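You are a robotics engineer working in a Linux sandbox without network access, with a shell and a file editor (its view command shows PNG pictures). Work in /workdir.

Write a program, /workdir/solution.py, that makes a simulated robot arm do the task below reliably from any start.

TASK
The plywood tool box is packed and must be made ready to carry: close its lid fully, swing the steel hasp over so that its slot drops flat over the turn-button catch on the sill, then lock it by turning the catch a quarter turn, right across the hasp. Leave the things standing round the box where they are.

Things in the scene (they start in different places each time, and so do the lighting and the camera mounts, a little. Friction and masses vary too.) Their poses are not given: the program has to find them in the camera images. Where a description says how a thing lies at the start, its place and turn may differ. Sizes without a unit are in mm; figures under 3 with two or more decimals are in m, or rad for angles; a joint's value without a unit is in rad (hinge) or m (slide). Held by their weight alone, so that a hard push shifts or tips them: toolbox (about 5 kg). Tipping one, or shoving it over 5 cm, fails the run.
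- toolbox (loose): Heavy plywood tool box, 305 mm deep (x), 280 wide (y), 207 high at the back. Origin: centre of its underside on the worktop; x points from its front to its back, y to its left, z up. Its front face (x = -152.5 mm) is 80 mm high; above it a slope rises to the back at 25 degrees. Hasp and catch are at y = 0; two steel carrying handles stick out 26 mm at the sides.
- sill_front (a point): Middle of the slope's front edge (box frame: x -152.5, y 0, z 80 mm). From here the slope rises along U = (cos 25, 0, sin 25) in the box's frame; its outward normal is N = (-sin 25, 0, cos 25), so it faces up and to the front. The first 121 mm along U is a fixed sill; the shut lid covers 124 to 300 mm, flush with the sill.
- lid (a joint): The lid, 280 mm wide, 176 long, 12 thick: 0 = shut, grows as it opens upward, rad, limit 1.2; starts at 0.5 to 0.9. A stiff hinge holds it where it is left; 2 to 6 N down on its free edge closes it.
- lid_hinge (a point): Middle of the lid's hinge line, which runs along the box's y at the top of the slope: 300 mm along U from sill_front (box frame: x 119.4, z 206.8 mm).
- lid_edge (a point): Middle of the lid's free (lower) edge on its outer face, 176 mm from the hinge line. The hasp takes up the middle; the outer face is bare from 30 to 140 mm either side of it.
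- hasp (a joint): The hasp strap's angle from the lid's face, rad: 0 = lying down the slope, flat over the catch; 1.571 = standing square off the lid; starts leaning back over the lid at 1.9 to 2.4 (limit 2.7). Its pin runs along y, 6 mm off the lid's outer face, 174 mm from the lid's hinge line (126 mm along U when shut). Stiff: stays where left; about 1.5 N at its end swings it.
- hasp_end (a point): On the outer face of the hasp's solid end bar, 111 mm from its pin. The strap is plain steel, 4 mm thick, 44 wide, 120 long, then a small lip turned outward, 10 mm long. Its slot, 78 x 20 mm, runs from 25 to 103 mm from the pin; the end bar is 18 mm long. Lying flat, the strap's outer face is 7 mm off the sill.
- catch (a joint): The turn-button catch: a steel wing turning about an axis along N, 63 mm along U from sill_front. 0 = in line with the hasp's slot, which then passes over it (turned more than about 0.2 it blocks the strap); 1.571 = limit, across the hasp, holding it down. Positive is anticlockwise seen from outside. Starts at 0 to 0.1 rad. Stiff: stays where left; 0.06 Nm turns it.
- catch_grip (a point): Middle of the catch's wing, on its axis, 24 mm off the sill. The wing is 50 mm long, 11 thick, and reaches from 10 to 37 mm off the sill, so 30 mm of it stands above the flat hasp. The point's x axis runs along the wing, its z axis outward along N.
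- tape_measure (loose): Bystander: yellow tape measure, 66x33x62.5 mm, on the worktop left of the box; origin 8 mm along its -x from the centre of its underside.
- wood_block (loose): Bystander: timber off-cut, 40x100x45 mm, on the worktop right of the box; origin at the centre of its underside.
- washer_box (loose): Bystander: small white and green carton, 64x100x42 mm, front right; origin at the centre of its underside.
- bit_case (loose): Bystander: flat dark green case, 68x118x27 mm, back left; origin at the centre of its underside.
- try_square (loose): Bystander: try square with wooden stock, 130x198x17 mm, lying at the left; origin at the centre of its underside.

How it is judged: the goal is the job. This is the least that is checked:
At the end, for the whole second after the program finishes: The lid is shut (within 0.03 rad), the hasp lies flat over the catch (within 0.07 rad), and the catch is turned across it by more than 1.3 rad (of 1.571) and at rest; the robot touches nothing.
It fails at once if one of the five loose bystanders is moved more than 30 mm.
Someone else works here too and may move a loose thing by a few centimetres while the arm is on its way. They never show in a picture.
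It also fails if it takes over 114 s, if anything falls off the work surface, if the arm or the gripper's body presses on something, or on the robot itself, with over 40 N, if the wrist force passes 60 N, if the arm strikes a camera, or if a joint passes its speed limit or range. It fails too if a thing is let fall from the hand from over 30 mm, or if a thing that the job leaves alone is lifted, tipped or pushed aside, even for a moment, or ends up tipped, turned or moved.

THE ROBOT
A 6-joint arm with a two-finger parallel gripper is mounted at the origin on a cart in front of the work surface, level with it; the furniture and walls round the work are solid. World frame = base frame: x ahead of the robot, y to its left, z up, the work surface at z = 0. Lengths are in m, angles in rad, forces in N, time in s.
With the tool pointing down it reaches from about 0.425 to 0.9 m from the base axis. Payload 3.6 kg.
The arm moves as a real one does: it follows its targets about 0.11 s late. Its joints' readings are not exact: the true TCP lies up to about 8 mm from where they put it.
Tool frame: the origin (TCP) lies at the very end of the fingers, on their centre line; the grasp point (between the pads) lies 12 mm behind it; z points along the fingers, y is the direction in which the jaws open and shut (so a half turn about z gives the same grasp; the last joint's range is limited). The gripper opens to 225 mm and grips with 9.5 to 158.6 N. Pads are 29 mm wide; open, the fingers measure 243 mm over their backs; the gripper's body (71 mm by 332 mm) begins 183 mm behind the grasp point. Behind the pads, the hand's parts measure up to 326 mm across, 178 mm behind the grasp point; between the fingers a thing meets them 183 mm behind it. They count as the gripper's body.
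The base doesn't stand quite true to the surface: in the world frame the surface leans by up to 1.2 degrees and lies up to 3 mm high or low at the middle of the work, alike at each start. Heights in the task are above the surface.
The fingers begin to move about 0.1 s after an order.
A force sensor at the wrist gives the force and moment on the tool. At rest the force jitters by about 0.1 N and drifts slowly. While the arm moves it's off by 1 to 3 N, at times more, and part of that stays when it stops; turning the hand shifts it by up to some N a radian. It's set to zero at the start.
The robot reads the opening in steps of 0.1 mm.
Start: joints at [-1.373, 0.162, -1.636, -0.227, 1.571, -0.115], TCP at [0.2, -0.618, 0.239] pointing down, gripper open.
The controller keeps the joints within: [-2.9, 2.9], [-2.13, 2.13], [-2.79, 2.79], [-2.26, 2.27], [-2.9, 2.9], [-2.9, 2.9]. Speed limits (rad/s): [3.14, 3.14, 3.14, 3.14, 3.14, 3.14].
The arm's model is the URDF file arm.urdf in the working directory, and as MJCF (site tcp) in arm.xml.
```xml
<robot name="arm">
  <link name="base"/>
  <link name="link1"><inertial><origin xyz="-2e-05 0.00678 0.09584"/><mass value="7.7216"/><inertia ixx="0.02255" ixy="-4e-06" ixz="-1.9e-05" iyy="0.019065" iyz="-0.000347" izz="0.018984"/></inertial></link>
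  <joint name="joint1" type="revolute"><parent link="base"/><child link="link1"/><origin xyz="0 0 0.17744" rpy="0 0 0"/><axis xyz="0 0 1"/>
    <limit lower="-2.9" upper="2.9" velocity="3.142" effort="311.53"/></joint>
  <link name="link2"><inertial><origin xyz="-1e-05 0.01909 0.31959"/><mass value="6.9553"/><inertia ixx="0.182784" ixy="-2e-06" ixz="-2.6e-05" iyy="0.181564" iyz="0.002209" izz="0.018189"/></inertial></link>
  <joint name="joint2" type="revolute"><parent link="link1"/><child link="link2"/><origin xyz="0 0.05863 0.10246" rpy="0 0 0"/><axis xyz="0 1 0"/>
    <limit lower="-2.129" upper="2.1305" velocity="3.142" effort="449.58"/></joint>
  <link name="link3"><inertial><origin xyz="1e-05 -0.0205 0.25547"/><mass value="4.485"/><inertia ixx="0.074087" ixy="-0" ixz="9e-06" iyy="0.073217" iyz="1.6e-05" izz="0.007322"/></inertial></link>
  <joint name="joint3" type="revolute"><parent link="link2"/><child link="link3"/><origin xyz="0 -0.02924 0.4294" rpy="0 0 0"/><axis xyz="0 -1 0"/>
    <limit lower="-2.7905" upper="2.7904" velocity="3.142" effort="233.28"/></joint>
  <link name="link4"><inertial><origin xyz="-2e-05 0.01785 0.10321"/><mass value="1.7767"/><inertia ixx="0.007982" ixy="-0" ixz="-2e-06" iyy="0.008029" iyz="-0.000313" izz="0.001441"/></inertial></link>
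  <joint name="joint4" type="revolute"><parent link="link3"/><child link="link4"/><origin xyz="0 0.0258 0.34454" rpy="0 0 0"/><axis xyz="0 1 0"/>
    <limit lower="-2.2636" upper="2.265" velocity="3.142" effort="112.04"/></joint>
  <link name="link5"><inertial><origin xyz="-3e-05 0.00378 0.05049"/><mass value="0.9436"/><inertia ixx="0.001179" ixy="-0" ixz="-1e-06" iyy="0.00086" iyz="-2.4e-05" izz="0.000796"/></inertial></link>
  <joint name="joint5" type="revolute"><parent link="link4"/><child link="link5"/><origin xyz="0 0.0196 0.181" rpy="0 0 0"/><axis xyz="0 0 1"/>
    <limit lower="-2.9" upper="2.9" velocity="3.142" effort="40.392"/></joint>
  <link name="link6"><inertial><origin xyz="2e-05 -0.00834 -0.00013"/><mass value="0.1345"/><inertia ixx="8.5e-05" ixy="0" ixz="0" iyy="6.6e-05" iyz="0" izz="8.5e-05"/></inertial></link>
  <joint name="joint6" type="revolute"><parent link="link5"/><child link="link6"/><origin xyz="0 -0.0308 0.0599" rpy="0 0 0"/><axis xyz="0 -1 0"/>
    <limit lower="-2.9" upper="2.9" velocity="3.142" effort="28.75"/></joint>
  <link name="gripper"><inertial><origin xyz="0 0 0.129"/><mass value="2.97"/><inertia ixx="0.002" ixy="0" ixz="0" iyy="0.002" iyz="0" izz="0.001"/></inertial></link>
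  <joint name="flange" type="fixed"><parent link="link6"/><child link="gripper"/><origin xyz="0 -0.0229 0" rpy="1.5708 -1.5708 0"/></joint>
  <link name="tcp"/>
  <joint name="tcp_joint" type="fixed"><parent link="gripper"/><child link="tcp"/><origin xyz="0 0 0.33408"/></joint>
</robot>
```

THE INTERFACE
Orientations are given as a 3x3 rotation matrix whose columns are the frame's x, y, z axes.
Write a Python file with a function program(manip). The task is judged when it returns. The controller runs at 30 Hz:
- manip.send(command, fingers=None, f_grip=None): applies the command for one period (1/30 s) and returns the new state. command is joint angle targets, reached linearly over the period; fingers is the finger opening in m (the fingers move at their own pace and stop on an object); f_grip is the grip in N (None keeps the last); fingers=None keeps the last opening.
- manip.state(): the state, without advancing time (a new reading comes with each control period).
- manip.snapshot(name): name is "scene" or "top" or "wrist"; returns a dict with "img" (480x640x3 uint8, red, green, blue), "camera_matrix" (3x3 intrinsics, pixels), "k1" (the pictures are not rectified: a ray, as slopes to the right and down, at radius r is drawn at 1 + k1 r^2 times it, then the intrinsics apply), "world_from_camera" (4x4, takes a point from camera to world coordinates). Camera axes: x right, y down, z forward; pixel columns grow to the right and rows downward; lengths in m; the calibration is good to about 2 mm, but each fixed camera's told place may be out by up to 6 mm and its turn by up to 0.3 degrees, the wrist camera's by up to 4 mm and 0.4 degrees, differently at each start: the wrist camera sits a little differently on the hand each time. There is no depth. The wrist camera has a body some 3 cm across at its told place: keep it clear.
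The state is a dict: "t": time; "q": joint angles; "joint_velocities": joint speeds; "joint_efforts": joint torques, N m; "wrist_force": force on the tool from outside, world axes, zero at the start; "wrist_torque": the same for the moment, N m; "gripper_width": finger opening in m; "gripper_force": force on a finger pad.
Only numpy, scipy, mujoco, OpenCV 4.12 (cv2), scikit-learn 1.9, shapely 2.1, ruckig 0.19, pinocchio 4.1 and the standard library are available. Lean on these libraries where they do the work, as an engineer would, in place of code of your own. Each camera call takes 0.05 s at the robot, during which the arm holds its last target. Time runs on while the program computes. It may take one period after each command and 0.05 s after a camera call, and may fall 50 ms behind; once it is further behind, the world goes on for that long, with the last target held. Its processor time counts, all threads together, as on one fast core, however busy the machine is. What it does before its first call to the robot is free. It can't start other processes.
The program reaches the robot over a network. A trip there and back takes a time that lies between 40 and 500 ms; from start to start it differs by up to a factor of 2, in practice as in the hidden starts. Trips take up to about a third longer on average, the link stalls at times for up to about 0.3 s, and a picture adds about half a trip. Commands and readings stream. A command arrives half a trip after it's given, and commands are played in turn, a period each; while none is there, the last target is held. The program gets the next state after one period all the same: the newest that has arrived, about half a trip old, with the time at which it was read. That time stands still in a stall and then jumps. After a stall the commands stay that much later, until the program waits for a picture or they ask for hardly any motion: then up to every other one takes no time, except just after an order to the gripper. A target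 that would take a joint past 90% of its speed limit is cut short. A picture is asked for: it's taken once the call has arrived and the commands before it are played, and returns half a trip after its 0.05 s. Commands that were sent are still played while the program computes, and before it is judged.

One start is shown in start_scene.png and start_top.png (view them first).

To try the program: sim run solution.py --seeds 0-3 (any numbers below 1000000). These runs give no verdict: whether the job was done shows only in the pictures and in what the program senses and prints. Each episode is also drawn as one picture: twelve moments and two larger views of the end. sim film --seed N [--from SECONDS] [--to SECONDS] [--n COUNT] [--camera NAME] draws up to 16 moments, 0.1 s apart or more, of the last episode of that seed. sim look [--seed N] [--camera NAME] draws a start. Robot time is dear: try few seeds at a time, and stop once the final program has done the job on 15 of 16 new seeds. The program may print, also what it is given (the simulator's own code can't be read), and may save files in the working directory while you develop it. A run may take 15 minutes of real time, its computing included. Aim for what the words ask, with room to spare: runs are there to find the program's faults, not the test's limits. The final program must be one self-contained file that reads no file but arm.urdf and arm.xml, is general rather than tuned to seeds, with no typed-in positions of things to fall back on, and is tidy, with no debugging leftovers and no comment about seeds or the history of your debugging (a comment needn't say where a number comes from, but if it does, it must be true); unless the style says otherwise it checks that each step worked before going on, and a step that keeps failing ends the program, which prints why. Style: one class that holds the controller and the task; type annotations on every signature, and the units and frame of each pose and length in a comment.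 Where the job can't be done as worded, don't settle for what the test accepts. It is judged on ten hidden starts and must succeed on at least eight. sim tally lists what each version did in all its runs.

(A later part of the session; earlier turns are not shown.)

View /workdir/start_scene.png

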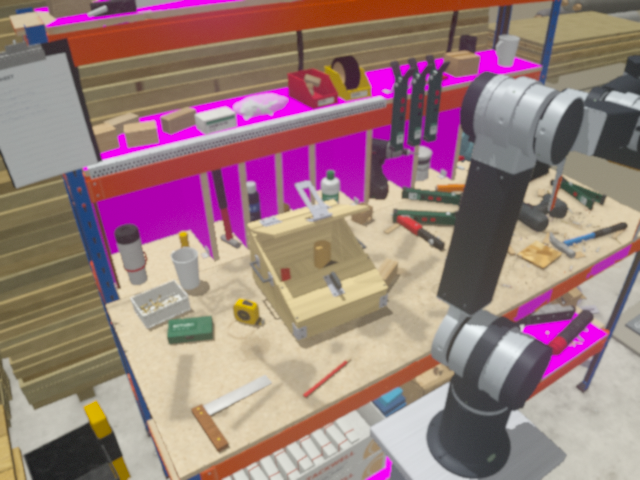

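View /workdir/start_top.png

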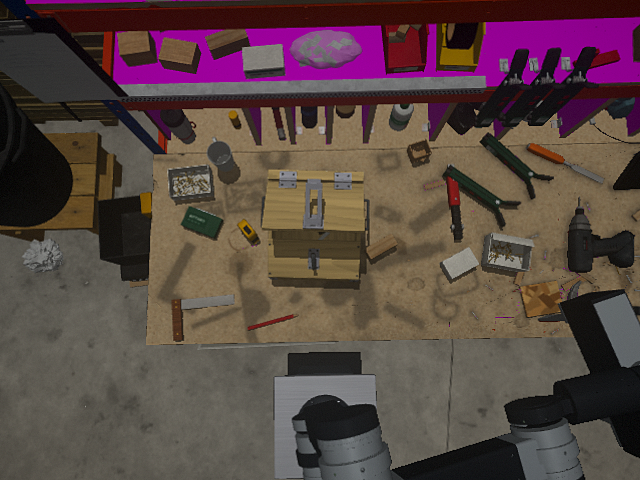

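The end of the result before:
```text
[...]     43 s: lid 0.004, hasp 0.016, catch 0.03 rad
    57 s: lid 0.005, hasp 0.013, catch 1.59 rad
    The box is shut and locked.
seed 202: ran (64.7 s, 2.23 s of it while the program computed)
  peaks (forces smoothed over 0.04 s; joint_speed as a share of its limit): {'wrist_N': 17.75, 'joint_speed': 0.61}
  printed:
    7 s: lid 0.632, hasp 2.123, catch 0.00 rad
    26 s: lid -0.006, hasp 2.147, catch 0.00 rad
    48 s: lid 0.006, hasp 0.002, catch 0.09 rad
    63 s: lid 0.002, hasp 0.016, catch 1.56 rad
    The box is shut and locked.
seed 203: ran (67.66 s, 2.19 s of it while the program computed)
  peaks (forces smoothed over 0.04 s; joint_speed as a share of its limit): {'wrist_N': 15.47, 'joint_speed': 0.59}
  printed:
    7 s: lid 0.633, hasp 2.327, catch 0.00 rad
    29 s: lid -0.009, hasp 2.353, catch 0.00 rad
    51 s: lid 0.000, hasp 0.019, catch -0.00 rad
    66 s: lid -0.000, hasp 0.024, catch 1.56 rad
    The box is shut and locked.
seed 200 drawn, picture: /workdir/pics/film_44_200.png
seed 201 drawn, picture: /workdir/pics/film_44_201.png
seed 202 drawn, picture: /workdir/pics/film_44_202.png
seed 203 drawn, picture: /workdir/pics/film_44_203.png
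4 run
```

```bash
cd /workdir; sim run solution.py --seeds 204-209 | grep -v drawn; sim run solution.py --seeds 210-215 | grep -v drawn
python - <<'E'
import cv2,glob,numpy as np
I=[cv2.imread(glob.glob('pics/film_*_%d.png'%s)[0]) for s in range(200,216)]
t=lambda J:np.vstack([np.hstack(J[i:i+4]) for i in range(0,16,4)])
cv2.imwrite('a.png',t([i[675:1025,60:540] for i in I]))
cv2.imwrite('b.png',t([np.vstack([cv2.resize(i[60:200,60:210],None,fx=1.6,fy=1.6),cv2.resize(i[510:650,960:1110],None,fx=1.6,fy=1.6)]).reshape(2,224,240,3).transpose(1,0,2,3).reshape(224,480,3) for i in I]))
E
sim tally | tail -8
```

View /workdir/a.png

View /workdir/b.png

```text
seed 204: ran (60.46 s, 2.07 s of it while the program computed)
  peaks (forces smoothed over 0.04 s; joint_speed as a share of its limit): {'wrist_N': 17.64, 'joint_speed': 0.59}
  printed:
    7 s: lid 0.502, hasp 2.015, catch 0.00 rad
    26 s: lid -0.003, hasp 2.006, catch 0.00 rad
    45 s: lid 0.003, hasp -0.001, catch -0.00 rad
    59 s: lid -0.001, hasp 0.011, catch 1.56 rad
    The box is shut and locked.
seed 205: ran (68.23 s, 2.18 s of it while the program computed)
  peaks (forces smoothed over 0.04 s; joint_speed as a share of its limit): {'wrist_N': 20.21, 'joint_speed': 0.6}
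  printed:
    8 s: lid 0.680, hasp 1.963, catch 0.00 rad
    29 s: lid 0.022, hasp 1.964, catch 0.00 rad
    51 s: lid 0.009, hasp -0.010, catch 0.03 rad
    66 s: lid 0.009, hasp -0.010, catch 1.56 rad
    The box is shut and locked.
seed 206: ran (59.71 s, 2.11 s of it while the program computed)
  peaks (forces smoothed over 0.04 s; joint_speed as a share of its limit): {'wrist_N': 22.41, 'joint_speed': 0.59}
  printed:
    6 s: lid 0.871, hasp 1.931, catch 0.00 rad
    26 s: lid 0.012, hasp 1.952, catch 0.00 rad
    44 s: lid 0.006, hasp 0.002, catch 0.09 rad
    58 s: lid 0.004, hasp 0.008, catch 1.56 rad
    The box is shut and locked.
seed 207: ran (66.22 s, 2.11 s of it while the program computed)
  peaks (forces smoothed over 0.04 s; joint_speed as a share of its limit): {'wrist_N': 19.45, 'joint_speed': 0.61}
  printed:
    7 s: lid 0.842, hasp 2.122, catch 0.00 rad
    29 s: lid -0.010, hasp 2.173, catch 0.00 rad
    50 s: lid 0.005, hasp 0.016, catch 0.12 rad
    64 s: lid 0.005, hasp 0.014, catch 1.56 rad
    The box is shut and locked.
seed 208: ran (62.89 s, 2.17 s of it while the program computed)
  peaks (forces smoothed over 0.04 s; joint_speed as a share of its limit): {'wrist_N': 22.88, 'joint_speed': 0.59}
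  printed:
    7 s: lid 0.880, hasp 2.222, catch 0.00 rad
    27 s: lid -0.006, hasp 2.319, catch 0.00 rad
    47 s: lid 0.003, hasp 0.014, catch 0.09 rad
    61 s: lid 0.007, hasp 0.000, catch 1.56 rad
    The box is shut and locked.
seed 209: ran (68.28 s, 2.06 s of it while the program computed)
  peaks (forces smoothed over 0.04 s; joint_speed as a share of its limit): {'wrist_N': 24.26, 'joint_speed': 0.58}
  printed:
    7 s: lid 0.558, hasp 2.282, catch 0.00 rad
    29 s: lid -0.004, hasp 2.290, catch 0.00 rad
    51 s: lid 0.001, hasp 0.014, catch 0.06 rad
    66 s: lid 0.003, hasp 0.016, catch 1.56 rad
    The box is shut and locked.
6 run
seed 210: ran (64.29 s, 2.24 s of it while the program computed)
  peaks (forces smoothed over 0.04 s; joint_speed as a share of its limit): {'wrist_N': 24.34, 'joint_speed': 0.59}
  printed:
    7 s: lid 0.504, hasp 2.213, catch 0.00 rad
    28 s: lid -0.009, hasp 2.209, catch 0.00 rad
    48 s: lid -0.002, hasp 0.023, catch 0.09 rad
    62 s: lid -0.001, hasp 0.020, catch 1.56 rad
    The box is shut and locked.
seed 211: ran (66.64 s, 2.23 s of it while the program computed)
  peaks (forces smoothed over 0.04 s; joint_speed as a share of its limit): {'wrist_N': 23.83, 'joint_speed': 0.61}
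  printed:
    8 s: lid 0.636, hasp 2.382, catch 0.00 rad
    29 s: lid -0.007, hasp 2.427, catch 0.00 rad
    50 s: lid 0.001, hasp 0.014, catch 0.09 rad
    65 s: lid 0.004, hasp 0.013, catch 1.56 rad
    The box is shut and locked.
seed 212: ran (63.92 s, 2.23 s of it while the program computed)
  peaks (forces smoothed over 0.04 s; joint_speed as a share of its limit): {'wrist_N': 19.52, 'joint_speed': 0.63}
  printed:
    7 s: lid 0.585, hasp 1.960, catch 0.00 rad
    27 s: lid 0.012, hasp 1.967, catch 0.00 rad
    48 s: lid 0.007, hasp 0.005, catch 0.09 rad
    62 s: lid 0.006, hasp 0.006, catch 1.56 rad
    The box is shut and locked.
seed 213: ran (66.85 s, 2.31 s of it while the program computed)
  peaks (forces smoothed over 0.04 s; joint_speed as a share of its limit): {'wrist_N': 19.08, 'joint_speed': 0.6}
  printed:
    7 s: lid 0.667, hasp 2.301, catch 0.00 rad
    30 s: lid -0.009, hasp 2.349, catch 0.00 rad
    51 s: lid -0.002, hasp 0.027, catch 0.09 rad
    65 s: lid -0.002, hasp 0.026, catch 1.56 rad
    The box is shut and locked.
seed 214: ran (58.18 s, 2.12 s of it while the program computed)
  peaks (forces smoothed over 0.04 s; joint_speed as a share of its limit): {'wrist_N': 21.4, 'joint_speed': 0.61}
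  printed:
    6 s: lid 0.693, hasp 2.298, catch 0.00 rad
    25 s: lid -0.012, hasp 2.337, catch 0.00 rad
    43 s: lid 0.002, hasp 0.019, catch 0.09 rad
    56 s: lid 0.006, hasp 0.010, catch 1.56 rad
    The box is shut and locked.
seed 215: ran (59.04 s, 2.11 s of it while the program computed)
  peaks (forces smoothed over 0.04 s; joint_speed as a share of its limit): {'wrist_N': 20.67, 'joint_speed': 0.62}
  printed:
    7 s: lid 0.709, hasp 1.954, catch 0.00 rad
    25 s: lid 0.010, hasp 1.937, catch 0.00 rad
    44 s: lid 0.005, hasp -0.000, catch 0.09 rad
    57 s: lid 0.002, hasp 0.006, catch 1.56 rad
    The box is shut and locked.
6 run
version 1, probe.py: 4 runs, on seeds 0-3; peak wrist force 0 N, highest fall 0 mm, largest shift of a thing to be left alone 0 mm
version 2, probe2.py: 2 runs, on seeds 1-2; peak wrist force 4 N, highest fall 0 mm, largest shift of a thing to be left alone 0 mm
version 3, dev.py: 1 runs, on seeds 1; peak wrist force 22 N, highest fall 0 mm, largest shift of a thing to be left alone 0 mm
version 4, dev.py: 1 runs, on seeds 1; peak wrist force 62 N, highest fall 0 mm, largest shift of a thing to be left alone 0 mm
version 5, dev.py: 4 runs, on seeds 2-5; peak wrist force 23 N, highest fall 0 mm, largest shift of a thing to be left alone 0 mm
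version 6, dev.py: 4 runs, on seeds 5-8; peak wrist force 23 N, highest fall 0 mm, largest shift of a thing to be left alone 0 mm
version 7, probe.py: 24 runs, on seeds 100-123; peak wrist force 0 N, highest fall 0 mm, largest shift of a thing to be left alone 0 mm
version 8, solution.py as it stands: 16 runs, on seeds 200-215; peak wrist force 24 N, highest fall 0 mm, largest shift of a thing to be left alone 0 mm
```

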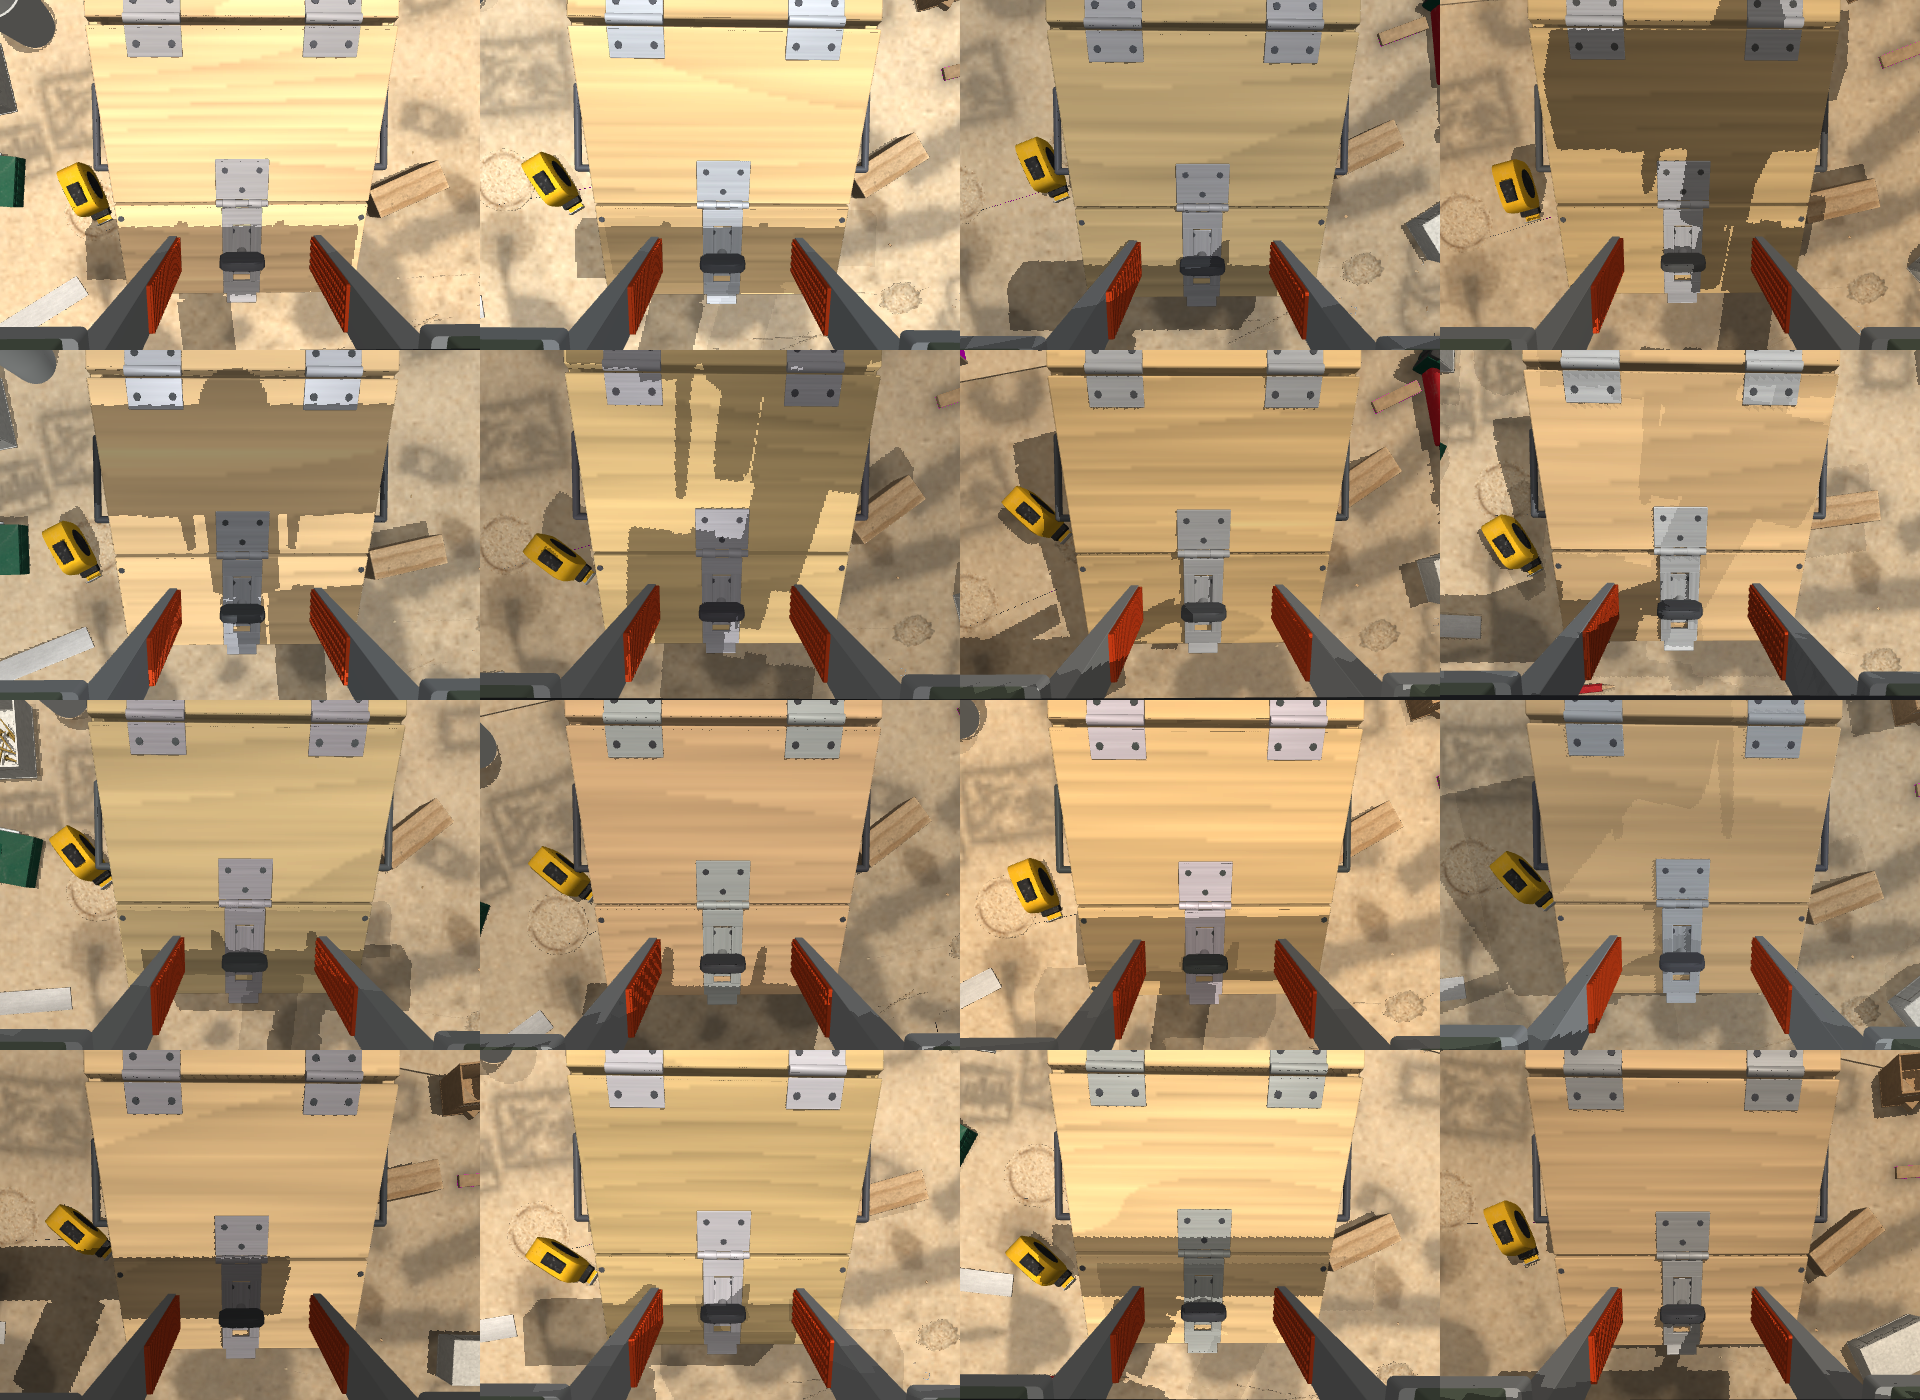

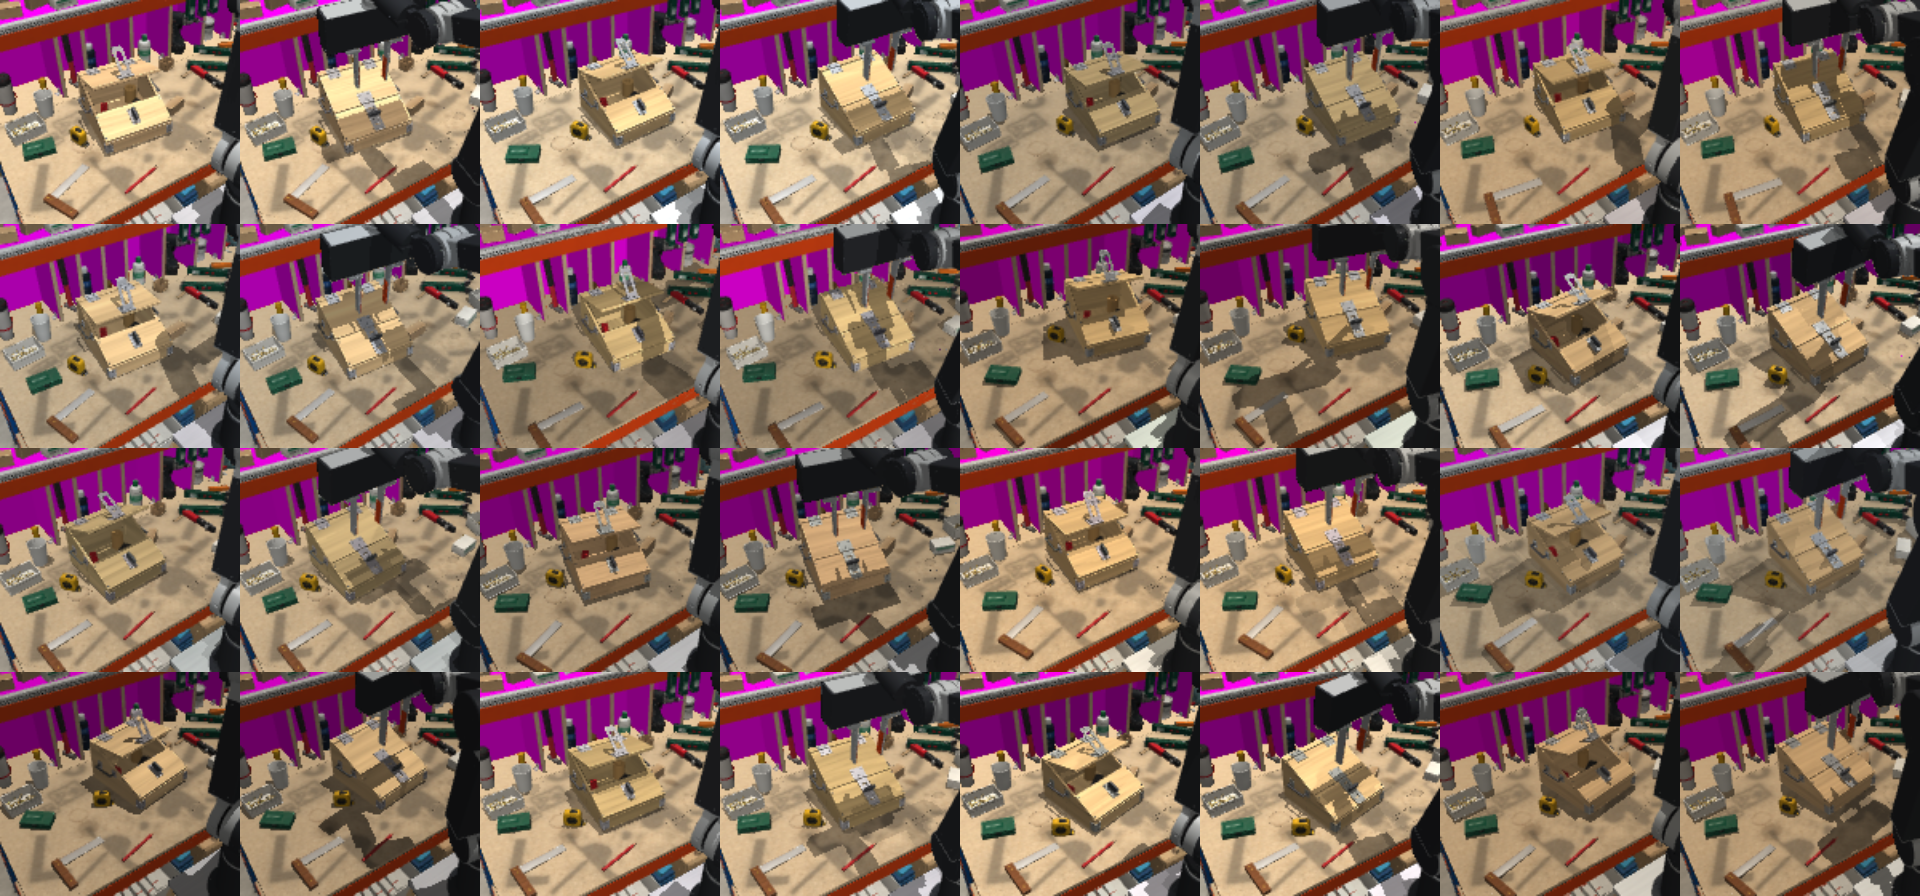

